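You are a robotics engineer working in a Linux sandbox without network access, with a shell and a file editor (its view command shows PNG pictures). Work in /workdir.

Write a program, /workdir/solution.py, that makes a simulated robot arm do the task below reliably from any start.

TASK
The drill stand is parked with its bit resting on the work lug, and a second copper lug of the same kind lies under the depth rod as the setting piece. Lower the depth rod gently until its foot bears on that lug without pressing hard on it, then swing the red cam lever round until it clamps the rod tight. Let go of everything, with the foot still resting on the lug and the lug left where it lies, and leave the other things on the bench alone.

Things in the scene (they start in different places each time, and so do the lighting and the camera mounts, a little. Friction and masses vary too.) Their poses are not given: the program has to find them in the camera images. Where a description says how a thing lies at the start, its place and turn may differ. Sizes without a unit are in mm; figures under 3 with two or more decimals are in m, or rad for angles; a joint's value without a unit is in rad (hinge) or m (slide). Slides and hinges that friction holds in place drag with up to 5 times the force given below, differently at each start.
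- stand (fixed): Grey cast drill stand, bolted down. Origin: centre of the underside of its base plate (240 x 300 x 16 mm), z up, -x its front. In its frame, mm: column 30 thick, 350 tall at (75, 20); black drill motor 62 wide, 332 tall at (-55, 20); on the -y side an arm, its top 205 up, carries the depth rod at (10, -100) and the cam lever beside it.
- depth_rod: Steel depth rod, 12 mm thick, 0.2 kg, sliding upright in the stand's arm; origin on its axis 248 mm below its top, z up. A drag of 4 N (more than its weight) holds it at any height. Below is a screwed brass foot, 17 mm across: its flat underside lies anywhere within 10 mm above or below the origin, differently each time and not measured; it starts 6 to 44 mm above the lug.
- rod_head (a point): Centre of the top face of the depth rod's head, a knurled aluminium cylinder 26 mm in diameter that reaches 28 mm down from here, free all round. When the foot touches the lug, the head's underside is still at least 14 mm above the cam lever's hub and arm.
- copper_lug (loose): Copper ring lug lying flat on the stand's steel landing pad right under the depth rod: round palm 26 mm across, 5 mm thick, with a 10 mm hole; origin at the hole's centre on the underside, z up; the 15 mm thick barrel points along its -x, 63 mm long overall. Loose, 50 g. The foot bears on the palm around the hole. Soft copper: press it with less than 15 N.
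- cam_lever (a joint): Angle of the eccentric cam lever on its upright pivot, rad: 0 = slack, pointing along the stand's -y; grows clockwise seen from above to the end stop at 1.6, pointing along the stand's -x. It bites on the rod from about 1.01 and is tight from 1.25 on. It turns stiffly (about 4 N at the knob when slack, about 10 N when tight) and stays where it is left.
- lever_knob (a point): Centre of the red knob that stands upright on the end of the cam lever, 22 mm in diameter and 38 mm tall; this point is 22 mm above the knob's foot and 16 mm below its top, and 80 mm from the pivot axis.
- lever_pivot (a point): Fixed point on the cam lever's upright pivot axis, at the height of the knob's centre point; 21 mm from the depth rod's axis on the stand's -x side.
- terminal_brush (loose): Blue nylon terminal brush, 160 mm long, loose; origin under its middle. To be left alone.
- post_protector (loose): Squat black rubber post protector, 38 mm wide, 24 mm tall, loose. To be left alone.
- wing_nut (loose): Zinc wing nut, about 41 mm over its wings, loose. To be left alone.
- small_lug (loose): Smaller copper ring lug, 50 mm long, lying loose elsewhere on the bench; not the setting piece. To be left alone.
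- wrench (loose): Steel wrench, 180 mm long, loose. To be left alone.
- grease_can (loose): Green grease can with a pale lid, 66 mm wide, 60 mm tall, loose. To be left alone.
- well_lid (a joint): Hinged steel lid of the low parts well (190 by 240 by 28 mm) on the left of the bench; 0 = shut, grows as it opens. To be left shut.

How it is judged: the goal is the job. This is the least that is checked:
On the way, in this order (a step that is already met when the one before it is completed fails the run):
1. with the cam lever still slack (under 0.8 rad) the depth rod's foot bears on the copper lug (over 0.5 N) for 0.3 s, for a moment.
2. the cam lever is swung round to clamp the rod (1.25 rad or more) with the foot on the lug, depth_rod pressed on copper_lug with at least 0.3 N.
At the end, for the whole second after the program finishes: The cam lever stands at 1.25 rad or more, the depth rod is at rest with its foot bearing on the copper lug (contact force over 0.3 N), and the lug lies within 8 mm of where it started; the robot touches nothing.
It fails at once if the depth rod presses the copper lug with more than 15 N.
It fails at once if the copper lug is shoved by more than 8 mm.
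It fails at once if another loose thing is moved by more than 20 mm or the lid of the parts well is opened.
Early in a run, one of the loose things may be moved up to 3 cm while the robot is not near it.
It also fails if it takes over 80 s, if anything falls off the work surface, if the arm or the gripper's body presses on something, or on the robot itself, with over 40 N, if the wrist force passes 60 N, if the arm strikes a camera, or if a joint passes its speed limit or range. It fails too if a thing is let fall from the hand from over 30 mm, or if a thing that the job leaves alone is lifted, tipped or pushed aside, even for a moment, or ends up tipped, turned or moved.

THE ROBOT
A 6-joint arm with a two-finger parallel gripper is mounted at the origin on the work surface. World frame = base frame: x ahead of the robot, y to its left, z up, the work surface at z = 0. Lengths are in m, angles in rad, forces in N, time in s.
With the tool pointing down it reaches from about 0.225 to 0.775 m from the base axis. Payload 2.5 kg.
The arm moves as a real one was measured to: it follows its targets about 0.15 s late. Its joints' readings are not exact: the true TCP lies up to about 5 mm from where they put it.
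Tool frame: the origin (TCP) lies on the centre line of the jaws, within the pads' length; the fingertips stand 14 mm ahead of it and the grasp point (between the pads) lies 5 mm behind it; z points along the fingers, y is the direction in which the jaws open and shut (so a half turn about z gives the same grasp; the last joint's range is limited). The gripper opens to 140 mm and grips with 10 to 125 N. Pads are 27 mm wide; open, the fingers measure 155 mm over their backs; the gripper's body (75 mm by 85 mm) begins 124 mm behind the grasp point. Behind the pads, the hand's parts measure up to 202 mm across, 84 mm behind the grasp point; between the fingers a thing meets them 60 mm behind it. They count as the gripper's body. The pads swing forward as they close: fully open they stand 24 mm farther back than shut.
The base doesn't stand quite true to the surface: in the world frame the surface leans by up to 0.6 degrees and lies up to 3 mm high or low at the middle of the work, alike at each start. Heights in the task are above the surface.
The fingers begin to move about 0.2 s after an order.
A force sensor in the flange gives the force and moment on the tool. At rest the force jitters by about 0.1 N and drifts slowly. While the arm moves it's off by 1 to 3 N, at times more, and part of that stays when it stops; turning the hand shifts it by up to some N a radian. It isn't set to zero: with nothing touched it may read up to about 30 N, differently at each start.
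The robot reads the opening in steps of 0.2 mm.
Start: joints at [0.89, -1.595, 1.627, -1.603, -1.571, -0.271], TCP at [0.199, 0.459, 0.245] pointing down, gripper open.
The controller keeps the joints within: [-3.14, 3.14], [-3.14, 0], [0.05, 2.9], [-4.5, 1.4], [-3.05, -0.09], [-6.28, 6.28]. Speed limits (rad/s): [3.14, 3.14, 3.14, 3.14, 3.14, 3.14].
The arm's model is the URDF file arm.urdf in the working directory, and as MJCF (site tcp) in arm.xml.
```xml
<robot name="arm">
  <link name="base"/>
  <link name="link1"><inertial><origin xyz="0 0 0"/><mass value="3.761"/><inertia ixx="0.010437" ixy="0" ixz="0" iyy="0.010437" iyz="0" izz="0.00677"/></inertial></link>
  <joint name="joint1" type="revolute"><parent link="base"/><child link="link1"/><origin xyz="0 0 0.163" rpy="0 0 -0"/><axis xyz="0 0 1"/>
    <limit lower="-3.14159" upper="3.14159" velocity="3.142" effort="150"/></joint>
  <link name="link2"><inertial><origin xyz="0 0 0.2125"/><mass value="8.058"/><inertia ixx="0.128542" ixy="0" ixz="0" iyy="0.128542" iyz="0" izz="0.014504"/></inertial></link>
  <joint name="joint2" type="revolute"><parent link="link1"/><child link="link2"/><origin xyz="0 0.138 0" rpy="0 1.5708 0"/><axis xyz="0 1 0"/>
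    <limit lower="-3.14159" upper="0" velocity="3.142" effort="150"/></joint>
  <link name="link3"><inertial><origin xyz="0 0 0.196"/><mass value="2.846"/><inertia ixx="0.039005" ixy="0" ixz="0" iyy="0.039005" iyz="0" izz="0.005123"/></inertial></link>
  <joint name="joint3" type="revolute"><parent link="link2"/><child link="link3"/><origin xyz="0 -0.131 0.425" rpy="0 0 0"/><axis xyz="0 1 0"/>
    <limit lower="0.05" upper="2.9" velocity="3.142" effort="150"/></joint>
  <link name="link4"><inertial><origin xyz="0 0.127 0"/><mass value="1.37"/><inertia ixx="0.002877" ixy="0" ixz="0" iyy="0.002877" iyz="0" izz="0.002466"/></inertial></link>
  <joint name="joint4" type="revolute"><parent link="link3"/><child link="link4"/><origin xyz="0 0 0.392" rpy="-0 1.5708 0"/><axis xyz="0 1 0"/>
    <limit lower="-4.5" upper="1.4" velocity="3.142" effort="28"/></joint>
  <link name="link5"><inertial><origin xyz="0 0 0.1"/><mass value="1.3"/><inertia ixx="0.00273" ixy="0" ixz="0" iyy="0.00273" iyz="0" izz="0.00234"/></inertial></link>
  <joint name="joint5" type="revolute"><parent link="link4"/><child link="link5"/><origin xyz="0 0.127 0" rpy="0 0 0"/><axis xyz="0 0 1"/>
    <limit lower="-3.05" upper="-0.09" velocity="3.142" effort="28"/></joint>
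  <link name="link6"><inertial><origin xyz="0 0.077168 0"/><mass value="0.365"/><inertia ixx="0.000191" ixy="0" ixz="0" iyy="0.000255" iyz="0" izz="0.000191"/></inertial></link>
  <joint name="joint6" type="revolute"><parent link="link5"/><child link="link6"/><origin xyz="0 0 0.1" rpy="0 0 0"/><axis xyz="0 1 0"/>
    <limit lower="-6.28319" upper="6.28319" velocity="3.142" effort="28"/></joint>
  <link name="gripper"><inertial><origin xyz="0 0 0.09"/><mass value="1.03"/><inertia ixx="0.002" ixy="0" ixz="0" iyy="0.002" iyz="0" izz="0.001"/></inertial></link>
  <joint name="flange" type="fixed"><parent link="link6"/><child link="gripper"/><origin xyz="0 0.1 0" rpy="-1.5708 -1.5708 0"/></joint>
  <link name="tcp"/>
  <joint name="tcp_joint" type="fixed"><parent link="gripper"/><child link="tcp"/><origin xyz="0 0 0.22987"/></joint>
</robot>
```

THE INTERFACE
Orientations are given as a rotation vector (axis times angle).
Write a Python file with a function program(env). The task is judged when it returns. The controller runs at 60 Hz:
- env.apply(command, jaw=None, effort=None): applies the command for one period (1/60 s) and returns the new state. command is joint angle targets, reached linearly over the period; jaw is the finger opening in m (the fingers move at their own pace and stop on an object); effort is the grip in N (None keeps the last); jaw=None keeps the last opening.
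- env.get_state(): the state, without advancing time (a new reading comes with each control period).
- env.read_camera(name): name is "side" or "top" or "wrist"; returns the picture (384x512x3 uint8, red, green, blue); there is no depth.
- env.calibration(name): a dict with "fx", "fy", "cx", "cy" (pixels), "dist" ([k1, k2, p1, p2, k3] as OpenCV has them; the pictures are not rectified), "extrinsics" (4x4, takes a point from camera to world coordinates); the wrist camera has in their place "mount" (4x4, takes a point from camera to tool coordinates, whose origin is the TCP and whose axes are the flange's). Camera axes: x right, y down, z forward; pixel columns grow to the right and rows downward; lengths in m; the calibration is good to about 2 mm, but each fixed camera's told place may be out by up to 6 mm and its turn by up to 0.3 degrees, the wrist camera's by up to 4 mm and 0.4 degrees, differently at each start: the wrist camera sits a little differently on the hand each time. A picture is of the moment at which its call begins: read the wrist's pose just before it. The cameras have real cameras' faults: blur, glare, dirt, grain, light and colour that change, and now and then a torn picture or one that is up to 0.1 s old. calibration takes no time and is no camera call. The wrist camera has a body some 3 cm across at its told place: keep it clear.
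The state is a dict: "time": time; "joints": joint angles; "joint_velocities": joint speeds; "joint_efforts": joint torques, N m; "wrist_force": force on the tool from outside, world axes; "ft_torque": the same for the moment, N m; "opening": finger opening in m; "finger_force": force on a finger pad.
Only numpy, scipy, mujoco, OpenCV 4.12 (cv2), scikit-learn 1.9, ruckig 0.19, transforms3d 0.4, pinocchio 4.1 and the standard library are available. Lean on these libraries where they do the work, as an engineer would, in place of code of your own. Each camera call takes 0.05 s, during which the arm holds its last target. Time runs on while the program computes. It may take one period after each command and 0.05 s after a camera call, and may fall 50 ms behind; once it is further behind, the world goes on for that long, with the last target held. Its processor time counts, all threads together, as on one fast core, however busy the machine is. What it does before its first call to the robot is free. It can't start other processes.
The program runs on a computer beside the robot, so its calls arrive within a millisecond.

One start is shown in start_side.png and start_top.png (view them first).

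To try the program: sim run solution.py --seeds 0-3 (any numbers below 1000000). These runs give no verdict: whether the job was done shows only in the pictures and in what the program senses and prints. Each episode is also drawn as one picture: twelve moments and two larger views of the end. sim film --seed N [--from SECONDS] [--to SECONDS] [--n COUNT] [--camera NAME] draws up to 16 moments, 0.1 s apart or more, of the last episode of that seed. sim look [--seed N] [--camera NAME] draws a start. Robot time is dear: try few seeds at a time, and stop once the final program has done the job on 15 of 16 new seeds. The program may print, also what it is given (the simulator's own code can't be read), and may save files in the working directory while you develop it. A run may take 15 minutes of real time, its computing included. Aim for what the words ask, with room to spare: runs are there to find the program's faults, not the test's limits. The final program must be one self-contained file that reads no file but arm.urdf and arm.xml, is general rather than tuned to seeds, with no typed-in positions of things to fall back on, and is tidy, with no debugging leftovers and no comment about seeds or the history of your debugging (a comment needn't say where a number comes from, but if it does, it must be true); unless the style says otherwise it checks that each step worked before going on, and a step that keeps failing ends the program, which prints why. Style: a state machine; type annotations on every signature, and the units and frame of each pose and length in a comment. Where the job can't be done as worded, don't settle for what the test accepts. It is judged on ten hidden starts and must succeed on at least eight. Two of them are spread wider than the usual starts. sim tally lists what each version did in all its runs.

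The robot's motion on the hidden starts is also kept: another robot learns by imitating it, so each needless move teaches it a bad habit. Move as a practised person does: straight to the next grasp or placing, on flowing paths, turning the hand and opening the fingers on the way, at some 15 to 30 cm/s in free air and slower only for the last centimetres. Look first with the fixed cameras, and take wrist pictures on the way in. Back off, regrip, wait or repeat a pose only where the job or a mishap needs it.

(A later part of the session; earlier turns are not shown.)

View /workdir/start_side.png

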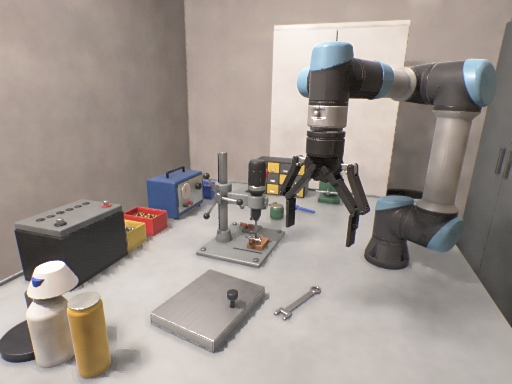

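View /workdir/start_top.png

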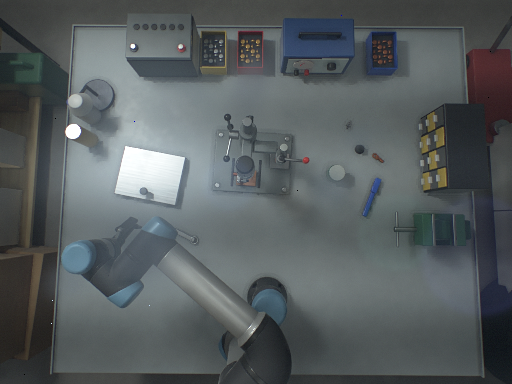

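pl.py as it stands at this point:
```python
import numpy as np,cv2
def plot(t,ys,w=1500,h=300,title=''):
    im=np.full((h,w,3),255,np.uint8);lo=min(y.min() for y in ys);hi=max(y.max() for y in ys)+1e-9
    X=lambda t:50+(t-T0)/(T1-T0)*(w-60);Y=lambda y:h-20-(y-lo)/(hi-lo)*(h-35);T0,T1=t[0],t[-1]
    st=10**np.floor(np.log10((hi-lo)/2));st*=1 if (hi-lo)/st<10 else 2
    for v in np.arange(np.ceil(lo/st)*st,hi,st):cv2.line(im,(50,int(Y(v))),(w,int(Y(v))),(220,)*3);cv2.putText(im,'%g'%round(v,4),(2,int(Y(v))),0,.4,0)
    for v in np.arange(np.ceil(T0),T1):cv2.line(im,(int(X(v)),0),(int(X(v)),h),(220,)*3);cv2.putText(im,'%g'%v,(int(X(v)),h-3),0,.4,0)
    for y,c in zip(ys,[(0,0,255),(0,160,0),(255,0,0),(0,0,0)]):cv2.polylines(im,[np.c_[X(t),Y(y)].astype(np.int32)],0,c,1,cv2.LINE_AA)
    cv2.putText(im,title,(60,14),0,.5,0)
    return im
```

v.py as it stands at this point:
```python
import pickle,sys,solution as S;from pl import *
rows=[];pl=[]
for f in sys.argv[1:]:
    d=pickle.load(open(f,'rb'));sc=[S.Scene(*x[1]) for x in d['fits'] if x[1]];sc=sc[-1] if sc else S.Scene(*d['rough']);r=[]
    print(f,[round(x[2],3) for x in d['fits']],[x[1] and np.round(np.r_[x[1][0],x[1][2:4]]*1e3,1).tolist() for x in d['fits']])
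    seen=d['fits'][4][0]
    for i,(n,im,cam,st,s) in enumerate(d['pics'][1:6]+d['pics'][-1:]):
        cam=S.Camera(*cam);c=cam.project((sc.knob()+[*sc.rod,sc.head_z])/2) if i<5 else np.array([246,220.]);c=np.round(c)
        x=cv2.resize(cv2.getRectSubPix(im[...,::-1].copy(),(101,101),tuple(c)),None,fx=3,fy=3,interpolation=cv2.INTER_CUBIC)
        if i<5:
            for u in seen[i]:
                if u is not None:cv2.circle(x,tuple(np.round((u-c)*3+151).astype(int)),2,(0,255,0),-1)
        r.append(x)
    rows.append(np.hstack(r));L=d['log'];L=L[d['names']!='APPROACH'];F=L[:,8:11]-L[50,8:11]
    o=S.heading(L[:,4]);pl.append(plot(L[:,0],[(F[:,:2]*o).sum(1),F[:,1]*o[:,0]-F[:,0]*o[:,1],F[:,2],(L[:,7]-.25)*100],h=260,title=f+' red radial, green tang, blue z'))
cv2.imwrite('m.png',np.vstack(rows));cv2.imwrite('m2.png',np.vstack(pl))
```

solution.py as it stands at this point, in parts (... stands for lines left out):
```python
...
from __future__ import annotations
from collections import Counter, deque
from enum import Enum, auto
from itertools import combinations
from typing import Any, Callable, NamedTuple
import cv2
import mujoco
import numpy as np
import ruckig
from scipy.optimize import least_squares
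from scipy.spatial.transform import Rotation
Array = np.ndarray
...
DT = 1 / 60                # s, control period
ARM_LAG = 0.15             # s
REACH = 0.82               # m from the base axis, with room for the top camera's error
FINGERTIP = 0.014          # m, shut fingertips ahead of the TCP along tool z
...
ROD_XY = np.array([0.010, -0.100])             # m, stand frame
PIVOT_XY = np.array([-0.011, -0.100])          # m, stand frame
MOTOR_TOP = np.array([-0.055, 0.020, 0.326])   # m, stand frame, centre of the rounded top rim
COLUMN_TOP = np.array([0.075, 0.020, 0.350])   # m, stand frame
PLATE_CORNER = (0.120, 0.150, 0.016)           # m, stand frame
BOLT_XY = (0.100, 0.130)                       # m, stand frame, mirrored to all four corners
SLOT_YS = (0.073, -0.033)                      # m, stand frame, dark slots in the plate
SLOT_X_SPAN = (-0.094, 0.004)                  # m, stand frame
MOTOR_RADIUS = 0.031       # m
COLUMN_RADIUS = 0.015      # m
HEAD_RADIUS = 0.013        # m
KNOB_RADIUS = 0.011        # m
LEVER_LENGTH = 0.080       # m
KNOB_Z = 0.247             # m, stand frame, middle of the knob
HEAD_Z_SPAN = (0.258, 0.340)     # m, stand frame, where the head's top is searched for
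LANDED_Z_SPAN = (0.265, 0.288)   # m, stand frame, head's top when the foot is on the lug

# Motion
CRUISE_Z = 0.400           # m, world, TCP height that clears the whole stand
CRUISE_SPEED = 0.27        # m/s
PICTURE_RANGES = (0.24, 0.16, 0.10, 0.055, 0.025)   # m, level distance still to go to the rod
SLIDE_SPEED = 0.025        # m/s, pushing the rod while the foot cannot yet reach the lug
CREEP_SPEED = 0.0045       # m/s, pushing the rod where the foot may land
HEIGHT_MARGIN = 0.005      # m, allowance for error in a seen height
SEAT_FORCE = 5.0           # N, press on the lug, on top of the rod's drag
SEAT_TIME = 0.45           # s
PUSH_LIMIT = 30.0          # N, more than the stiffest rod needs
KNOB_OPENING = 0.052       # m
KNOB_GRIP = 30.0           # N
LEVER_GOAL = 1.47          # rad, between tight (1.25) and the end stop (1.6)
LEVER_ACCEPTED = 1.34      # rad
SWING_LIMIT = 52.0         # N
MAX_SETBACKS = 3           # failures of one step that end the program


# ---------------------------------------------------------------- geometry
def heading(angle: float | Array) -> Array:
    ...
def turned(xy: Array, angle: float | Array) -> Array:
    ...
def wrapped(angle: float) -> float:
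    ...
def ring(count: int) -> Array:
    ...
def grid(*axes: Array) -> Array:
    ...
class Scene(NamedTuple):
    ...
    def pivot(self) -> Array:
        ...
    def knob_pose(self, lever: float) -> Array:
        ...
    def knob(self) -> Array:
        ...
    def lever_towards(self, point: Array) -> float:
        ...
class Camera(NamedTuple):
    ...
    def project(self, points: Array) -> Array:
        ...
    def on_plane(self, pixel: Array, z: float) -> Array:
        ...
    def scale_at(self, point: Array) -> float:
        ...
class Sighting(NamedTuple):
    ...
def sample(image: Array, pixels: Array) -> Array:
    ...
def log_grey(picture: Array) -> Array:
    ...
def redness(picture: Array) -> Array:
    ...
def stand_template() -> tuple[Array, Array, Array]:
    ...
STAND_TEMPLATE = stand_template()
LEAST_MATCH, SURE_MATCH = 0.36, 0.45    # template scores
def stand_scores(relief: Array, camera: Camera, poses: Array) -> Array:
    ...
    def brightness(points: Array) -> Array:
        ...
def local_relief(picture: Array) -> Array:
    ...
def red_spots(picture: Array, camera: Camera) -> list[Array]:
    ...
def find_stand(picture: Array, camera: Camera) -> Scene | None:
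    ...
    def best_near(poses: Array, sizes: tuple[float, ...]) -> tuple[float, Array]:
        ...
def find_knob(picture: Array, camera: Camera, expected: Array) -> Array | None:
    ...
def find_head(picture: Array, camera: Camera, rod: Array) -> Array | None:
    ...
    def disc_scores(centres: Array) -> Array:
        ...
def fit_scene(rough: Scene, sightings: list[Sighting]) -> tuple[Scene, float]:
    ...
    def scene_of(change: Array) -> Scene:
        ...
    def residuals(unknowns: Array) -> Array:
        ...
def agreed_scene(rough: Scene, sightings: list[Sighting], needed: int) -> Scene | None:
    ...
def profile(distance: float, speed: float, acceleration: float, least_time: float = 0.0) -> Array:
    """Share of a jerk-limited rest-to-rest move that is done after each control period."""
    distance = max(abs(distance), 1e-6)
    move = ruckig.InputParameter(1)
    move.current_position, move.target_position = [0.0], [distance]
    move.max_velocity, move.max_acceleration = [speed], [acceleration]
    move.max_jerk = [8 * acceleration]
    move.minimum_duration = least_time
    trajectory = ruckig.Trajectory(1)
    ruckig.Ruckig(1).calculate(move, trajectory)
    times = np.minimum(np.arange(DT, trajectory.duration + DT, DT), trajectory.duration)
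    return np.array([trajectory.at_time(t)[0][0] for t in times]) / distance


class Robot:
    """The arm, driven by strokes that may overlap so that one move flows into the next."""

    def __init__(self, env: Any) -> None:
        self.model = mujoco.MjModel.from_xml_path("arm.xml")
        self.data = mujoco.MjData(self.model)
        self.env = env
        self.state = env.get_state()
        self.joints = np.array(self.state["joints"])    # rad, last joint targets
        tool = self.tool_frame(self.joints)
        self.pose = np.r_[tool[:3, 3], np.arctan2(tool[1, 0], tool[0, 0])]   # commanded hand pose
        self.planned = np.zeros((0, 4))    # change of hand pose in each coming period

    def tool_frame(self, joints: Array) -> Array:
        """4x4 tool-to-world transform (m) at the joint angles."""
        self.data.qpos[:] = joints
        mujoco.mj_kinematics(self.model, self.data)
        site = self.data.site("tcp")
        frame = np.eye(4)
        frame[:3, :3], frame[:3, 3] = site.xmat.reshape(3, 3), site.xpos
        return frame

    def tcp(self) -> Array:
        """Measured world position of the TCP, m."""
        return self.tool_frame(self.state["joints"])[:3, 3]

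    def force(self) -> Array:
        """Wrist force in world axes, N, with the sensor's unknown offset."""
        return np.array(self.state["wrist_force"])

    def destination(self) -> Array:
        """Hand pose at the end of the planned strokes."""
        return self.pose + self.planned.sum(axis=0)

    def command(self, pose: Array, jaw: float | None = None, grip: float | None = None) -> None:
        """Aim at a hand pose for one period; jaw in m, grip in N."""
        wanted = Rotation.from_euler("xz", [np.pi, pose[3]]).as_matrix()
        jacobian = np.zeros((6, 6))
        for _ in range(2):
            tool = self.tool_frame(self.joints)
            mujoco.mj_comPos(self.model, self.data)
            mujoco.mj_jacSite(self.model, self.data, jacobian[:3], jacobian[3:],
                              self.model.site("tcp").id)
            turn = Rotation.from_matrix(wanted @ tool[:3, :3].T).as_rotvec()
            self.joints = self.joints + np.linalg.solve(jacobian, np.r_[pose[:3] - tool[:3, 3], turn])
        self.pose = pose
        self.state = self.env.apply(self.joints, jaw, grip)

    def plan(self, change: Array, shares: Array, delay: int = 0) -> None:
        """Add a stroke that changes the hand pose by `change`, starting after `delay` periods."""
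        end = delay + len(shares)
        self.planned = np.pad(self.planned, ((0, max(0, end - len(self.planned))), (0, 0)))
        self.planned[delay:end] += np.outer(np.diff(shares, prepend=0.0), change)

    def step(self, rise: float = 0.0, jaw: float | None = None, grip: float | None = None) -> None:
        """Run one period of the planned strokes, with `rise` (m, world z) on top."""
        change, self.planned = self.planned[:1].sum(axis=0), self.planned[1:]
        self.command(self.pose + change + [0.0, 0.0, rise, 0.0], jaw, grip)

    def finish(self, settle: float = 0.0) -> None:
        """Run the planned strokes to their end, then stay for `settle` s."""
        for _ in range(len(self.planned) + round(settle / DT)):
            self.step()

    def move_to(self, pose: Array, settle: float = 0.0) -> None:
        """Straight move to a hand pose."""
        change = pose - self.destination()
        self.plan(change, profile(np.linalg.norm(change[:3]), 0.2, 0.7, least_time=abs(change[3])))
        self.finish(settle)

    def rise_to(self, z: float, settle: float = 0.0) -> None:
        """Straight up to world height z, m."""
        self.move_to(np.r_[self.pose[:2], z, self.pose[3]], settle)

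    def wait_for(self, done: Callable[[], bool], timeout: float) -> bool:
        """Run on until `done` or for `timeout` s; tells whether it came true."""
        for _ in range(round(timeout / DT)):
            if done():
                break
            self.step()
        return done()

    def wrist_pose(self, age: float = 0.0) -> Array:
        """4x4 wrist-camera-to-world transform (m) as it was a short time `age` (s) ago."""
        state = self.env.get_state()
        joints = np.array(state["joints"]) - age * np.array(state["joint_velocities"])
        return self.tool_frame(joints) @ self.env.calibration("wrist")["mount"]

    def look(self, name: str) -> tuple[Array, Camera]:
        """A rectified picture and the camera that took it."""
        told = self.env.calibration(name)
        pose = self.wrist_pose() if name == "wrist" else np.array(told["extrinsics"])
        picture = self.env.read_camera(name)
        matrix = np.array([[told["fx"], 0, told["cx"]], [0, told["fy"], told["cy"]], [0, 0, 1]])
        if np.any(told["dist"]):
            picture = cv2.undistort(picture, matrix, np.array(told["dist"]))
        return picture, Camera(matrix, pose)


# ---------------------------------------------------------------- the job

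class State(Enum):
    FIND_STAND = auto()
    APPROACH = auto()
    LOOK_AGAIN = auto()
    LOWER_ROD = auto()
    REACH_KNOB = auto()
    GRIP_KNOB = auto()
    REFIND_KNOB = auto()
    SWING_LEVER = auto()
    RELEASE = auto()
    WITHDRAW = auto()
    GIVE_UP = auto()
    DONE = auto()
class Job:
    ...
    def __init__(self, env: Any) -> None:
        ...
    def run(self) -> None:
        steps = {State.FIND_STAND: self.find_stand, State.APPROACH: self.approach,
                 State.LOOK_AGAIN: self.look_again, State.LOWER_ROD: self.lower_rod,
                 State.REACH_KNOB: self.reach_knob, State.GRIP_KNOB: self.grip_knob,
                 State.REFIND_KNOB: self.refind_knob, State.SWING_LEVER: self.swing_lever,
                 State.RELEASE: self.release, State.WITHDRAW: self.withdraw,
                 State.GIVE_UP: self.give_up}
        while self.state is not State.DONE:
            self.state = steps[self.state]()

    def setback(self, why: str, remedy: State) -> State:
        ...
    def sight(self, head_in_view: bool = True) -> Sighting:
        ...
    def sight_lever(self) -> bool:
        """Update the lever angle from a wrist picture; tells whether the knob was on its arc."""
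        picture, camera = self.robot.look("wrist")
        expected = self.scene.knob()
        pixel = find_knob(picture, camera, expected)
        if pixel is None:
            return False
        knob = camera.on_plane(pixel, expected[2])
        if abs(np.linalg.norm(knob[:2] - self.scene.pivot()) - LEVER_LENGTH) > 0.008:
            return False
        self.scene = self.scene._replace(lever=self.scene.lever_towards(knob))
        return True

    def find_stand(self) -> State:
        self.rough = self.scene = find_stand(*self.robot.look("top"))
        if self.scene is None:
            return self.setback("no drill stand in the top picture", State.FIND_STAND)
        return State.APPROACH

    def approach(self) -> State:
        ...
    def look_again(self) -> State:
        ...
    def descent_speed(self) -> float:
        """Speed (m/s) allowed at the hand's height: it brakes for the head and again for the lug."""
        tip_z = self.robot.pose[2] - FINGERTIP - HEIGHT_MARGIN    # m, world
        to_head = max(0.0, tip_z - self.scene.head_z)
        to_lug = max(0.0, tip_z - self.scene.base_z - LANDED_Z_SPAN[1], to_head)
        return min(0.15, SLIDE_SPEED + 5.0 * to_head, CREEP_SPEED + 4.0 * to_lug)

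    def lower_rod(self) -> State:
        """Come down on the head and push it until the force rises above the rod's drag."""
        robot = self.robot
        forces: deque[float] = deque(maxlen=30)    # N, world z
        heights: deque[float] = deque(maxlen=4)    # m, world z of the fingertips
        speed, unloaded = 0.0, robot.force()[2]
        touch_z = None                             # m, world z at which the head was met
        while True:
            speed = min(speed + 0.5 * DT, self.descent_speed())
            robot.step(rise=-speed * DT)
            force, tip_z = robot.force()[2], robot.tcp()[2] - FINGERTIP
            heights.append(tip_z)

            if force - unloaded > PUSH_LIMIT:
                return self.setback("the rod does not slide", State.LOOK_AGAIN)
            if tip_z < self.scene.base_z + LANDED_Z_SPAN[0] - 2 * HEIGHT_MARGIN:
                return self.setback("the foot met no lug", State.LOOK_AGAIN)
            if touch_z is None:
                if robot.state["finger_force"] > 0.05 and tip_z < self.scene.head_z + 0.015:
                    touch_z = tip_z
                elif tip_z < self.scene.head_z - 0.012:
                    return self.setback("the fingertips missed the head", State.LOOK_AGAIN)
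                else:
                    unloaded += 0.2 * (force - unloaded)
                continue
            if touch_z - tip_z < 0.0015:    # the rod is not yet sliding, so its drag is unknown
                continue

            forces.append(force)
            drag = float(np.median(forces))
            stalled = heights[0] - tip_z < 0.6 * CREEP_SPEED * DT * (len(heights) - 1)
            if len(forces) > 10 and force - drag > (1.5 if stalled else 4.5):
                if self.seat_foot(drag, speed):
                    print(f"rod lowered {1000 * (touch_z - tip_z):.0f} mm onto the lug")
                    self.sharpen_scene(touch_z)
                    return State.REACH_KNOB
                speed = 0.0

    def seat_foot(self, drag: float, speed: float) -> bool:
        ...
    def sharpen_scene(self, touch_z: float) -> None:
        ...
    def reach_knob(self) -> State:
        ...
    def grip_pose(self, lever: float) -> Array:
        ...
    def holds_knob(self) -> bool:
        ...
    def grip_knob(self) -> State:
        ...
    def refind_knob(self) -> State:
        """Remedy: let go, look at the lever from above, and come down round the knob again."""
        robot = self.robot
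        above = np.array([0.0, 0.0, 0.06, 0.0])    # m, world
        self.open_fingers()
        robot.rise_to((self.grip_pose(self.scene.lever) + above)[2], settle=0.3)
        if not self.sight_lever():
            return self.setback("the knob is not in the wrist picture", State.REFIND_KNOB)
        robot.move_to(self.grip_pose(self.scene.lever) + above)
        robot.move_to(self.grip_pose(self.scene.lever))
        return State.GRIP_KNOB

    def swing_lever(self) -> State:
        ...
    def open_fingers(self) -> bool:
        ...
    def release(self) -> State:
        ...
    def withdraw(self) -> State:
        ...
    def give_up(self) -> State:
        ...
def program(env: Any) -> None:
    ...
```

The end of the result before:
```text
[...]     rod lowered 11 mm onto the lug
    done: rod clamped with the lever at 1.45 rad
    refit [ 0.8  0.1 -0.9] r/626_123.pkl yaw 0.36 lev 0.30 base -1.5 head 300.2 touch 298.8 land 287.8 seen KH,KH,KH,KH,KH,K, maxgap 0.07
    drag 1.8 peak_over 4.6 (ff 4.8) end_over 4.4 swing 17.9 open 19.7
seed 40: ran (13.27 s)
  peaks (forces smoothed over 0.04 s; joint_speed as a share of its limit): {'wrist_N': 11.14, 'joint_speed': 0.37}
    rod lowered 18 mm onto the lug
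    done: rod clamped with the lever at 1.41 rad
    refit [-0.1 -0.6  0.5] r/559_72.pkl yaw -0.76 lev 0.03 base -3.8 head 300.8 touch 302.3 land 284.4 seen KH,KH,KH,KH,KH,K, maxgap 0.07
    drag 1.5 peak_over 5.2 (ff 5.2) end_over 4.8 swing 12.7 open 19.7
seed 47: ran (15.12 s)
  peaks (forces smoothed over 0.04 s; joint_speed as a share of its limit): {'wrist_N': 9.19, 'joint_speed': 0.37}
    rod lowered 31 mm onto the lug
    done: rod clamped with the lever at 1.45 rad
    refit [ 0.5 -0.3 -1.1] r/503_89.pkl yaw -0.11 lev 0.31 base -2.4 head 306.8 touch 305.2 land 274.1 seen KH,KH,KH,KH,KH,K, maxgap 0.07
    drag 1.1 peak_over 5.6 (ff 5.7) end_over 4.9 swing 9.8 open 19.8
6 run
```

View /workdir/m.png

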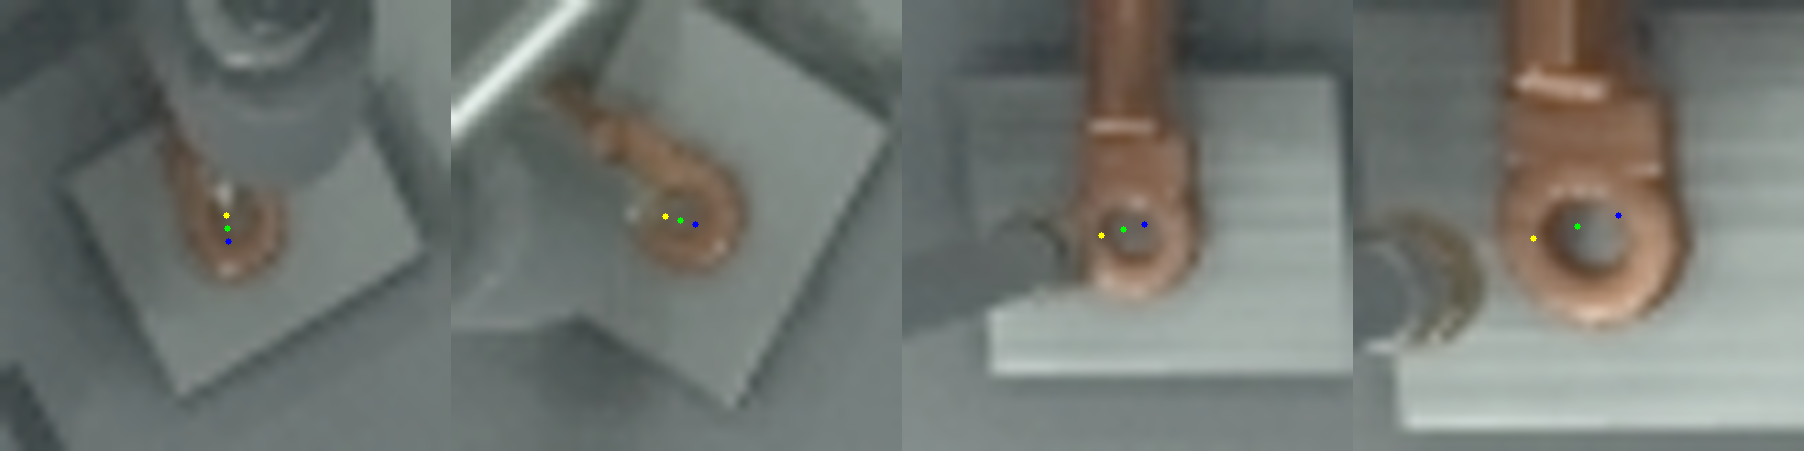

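```bash
cd /workdir; cat > ed.py <<'E'
s=open('solution.py').read()
def R(a,b):
    global s
    assert s.count(a)==1,(a,s.count(a));s=s.replace(a,b)
R("LANDED_Z_SPAN = (0.265, 0.288)   # m, stand frame, head's","LANDED_Z_SPAN = (0.267, 0.290)   # m above the work surface, head's")
R("HEAD_Z_SPAN = (0.258, 0.340)     # m, stand frame,","HEAD_Z_SPAN = (0.263, 0.345)     # m above the work surface,")
R("tip_z - self.scene.base_z - LANDED_Z_SPAN[1]","tip_z - LANDED_Z_SPAN[1]")
R("self.scene.base_z + LANDED_Z_SPAN[0]","LANDED_Z_SPAN[0]")
R("allowance for error in a seen height","allowance for error in a height")
R("LEVER_GOAL = 1.47","LEVER_GOAL = 1.49")
open('solution.py','w').write(s)
E
python ed.py
cat > t10.py <<'E'
import pickle,glob,solution as S;from pl import *
o=[]
for f in sorted(glob.glob('r/*'))[2:5:2]:
    d=pickle.load(open(f,'rb'));L=d['log'];t=L[:,0];v=np.diff(L[:,5:8],axis=0)/np.diff(t)[:,None]
    o.append(plot(t[1:],[np.linalg.norm(v,axis=1),v[:,2],L[1:,11]],h=250,title='speed, vz, opening'))
    F=L[:,8:11]-L[d['names']=='REACH_KNOB'][-1,8:11];h=S.heading(L[:,4]);o.append(plot(t,[(F[:,:2]*h).sum(1),F[:,1]*h[:,0]-F[:,0]*h[:,1],F[:,2]],h=250))
cv2.imwrite('m2.png',np.vstack(o))
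E
python t10.py
cat solution.py > fault.py; cat >> fault.py <<'E'

def program(env):
    j=Job(env);G=globals();fh=find_head;n=[0]
    def bad(*a):
        n[0]+=1;return None if n[0]<=5 else fh(*a)
    G['find_head']=bad;rk=j.reach_knob
    def r():
        j.scene=j.scene._replace(lever=j.scene.lever+.68);return rk()
    j.reach_knob=r;j.run()
E
sim run fault.py --seeds 5
```

View /workdir/m2.png

```text
seed 5: ran (20.5 s)
  peaks (forces smoothed over 0.04 s; joint_speed as a share of its limit): {'wrist_N': 6.71, 'joint_speed': 0.31}
  printed:
    APPROACH failed: the wrist pictures do not agree on the rod
    rod lowered 23 mm onto the lug
    GRIP_KNOB failed: the fingers did not close on the knob
    REFIND_KNOB failed: the knob is not in the wrist picture
    REFIND_KNOB failed: the knob is not in the wrist picture
    REFIND_KNOB failed: the knob is not in the wrist picture
    giving up: REFIND_KNOB keeps failing
seed 5 drawn, picture: /workdir/pics/film_22_5.png
1 run
```

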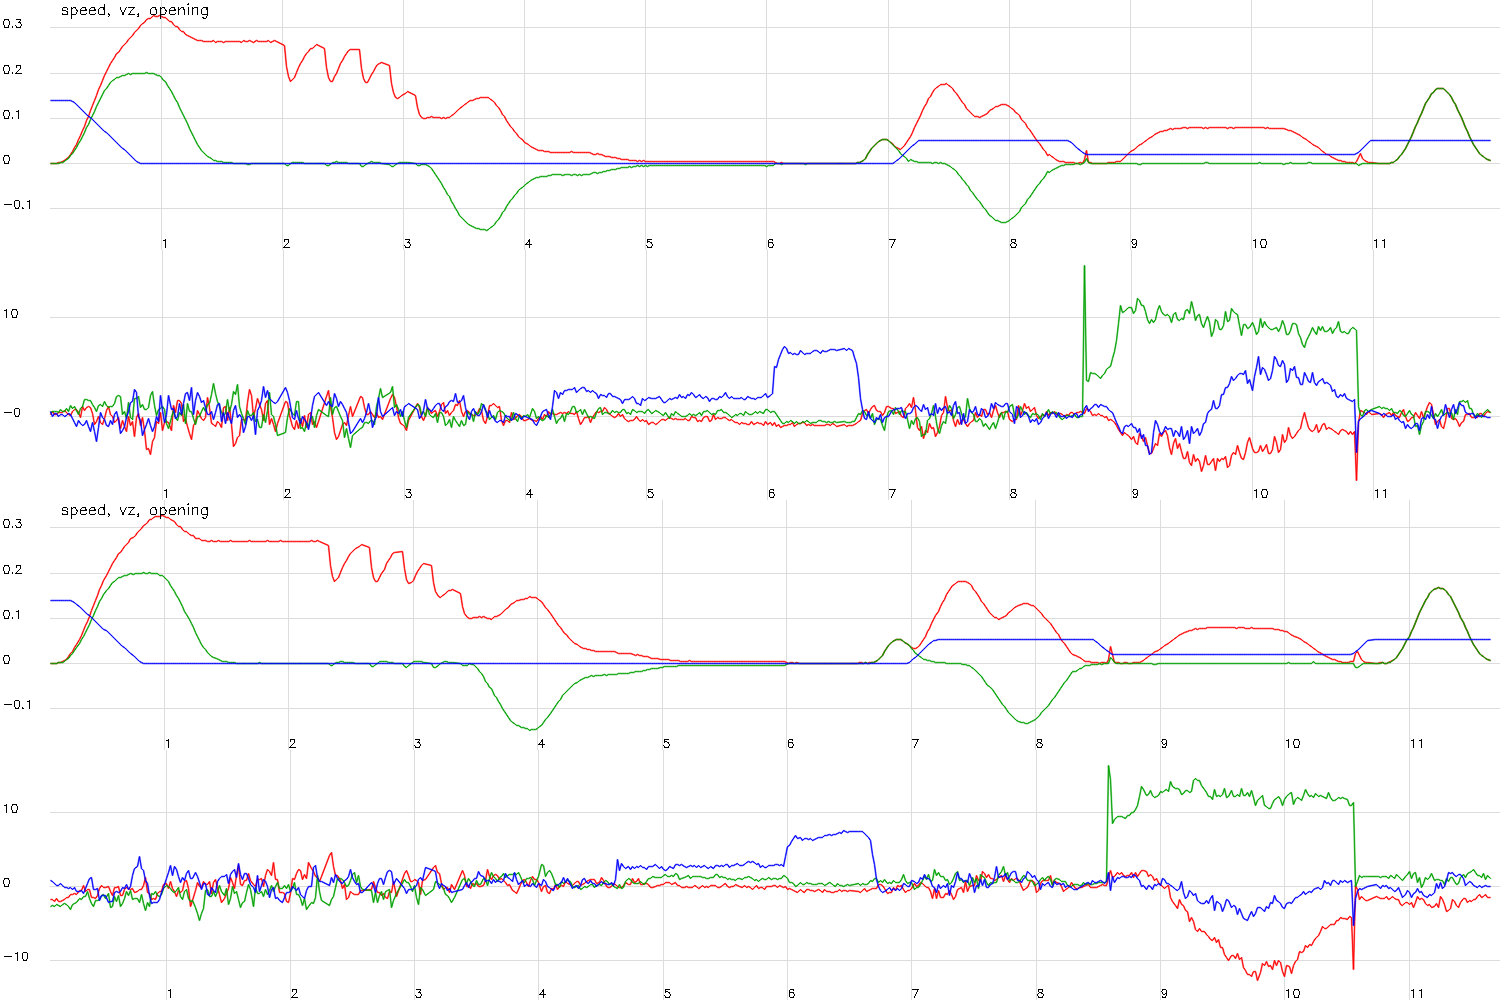

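```bash
cd /workdir; cat > ed.py <<'E'
s=open('solution.py').read()
a=s.index("        expected = self.scene.knob()\n        pixel = find_knob");b=s.index("    def find_stand(self)")
s=s[:a]+'''        for offset in (0.0, -0.5, 0.5, -1.0, 1.0):    # rad, from where the lever should be
            expected = self.scene.knob_pose(self.scene.lever + offset)[:3]
            pixel = find_knob(picture, camera, expected)
            if pixel is None:
                continue
            knob = camera.on_plane(pixel, expected[2])
            if abs(np.linalg.norm(knob[:2] - self.scene.pivot()) - LEVER_LENGTH) < 0.008:
                self.scene = self.scene._replace(lever=self.scene.lever_towards(knob))
                return True
        return False

'''+s[b:]
s=s.replace("above = np.array([0.0, 0.0, 0.06, 0.0])","above = np.array([0.0, 0.0, 0.12, 0.0])")
open('solution.py','w').write(s)
E
tail -11 fault.py > ft.py; python ed.py; cat solution.py ft.py > fault.py; sim run fault.py --seeds 5;  rm r/*; cat solution.py rec.py > dev.py; sim run dev.py --seeds 100-105 | grep -v -e drawn -e printed; python v.py r/* >/dev/null
```

View /workdir/m.png

```text
seed 5: ran (24.02 s)
  peaks (forces smoothed over 0.04 s; joint_speed as a share of its limit): {'wrist_N': 13.36, 'joint_speed': 0.54}
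  printed:
    APPROACH failed: the wrist pictures do not agree on the rod
    rod lowered 23 mm onto the lug
    GRIP_KNOB failed: the fingers did not close on the knob
    done: rod clamped with the lever at 1.48 rad
seed 5 drawn, picture: /workdir/pics/film_23_5.png
1 run
seed 100: ran (16.77 s)
  peaks (forces smoothed over 0.04 s; joint_speed as a share of its limit): {'wrist_N': 5.96, 'joint_speed': 0.36}
    rod lowered 28 mm onto the lug
    done: rod clamped with the lever at 1.47 rad
    refit [ 0.9  0.9 -1.9] r/551_127.pkl yaw -0.24 lev 0.37 base -1.6 head 304.5 touch 300.8 land 273.1 seen KH,KH,KH,KH,KH,K, maxgap 0.07
    drag 1.1 peak_over 5.3 (ff 5.0) end_over 4.7 swing 8.5 open 19.7
seed 101: ran (16.22 s, 0.05 s of it while the program computed)
  peaks (forces smoothed over 0.04 s; joint_speed as a share of its limit): {'wrist_N': 11.36, 'joint_speed': 0.36}
    rod lowered 22 mm onto the lug
    done: rod clamped with the lever at 1.46 rad
    refit [ 1.1  1.7 -3.3] r/554_20.pkl yaw -0.11 lev 0.29 base -1.0 head 303.3 touch 296.6 land 274.5 seen KH,KH,KH,KH,KH,K, maxgap 0.07
    drag 1.7 peak_over 5.3 (ff 5.7) end_over 4.8 swing 13.5 open 19.8
seed 102: ran (15.79 s, 0.07 s of it while the program computed)
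  peaks (forces smoothed over 0.04 s; joint_speed as a share of its limit): {'wrist_N': 11.42, 'joint_speed': 0.36}
    rod lowered 21 mm onto the lug
    done: rod clamped with the lever at 1.47 rad
    refit [-1.5 -0.4  3.1] r/587_76.pkl yaw -0.08 lev 0.03 base 1.9 head 292.1 touch 297.1 land 275.9 seen KH,H,KH,KH,KH,K, maxgap 0.07
    drag 1.4 peak_over 5.0 (ff 4.9) end_over 4.7 swing 13.3 open 19.3
seed 103: ran (15.6 s)
  peaks (forces smoothed over 0.04 s; joint_speed as a share of its limit): {'wrist_N': 7.72, 'joint_speed': 0.34}
    rod lowered 23 mm onto the lug
    done: rod clamped with the lever at 1.50 rad
    refit [ 0.5 -0.2 -0.7] r/641_54.pkl yaw 0.12 lev 0.17 base -0.5 head 302.7 touch 301.4 land 279.1 seen KH,KH,KH,KH,KH,K, maxgap 0.07
    drag 1.6 peak_over 4.7 (ff 4.5) end_over 4.6 swing 9.6 open 19.7
seed 104: ran (13.59 s, 0.07 s of it while the program computed)
  peaks (forces smoothed over 0.04 s; joint_speed as a share of its limit): {'wrist_N': 11.31, 'joint_speed': 0.36}
    rod lowered 16 mm onto the lug
    done: rod clamped with the lever at 1.45 rad
    refit [-0.5  0.6 -1.7] r/661_110.pkl yaw -0.15 lev 0.00 base 0.2 head 308.0 touch 304.1 land 288.4 seen KH,KH,KH,KH,KH,K, maxgap 0.07
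    drag 1.9 peak_over 4.7 (ff 4.3) end_over 4.4 swing 12.8 open 19.7
seed 105: ran (16.03 s)
  peaks (forces smoothed over 0.04 s; joint_speed as a share of its limit): {'wrist_N': 11.0, 'joint_speed': 0.35}
    rod lowered 27 mm onto the lug
    done: rod clamped with the lever at 1.50 rad
    refit [ 0.7  2.2 -2. ] r/538_1.pkl yaw 0.07 lev 0.21 base -1.2 head 306.6 touch 302.9 land 275.7 seen KH,KH,KH,KH,KH,K, maxgap 0.07
    drag 1.6 peak_over 6.4 (ff 6.0) end_over 5.1 swing 12.0 open 19.7
6 run
```

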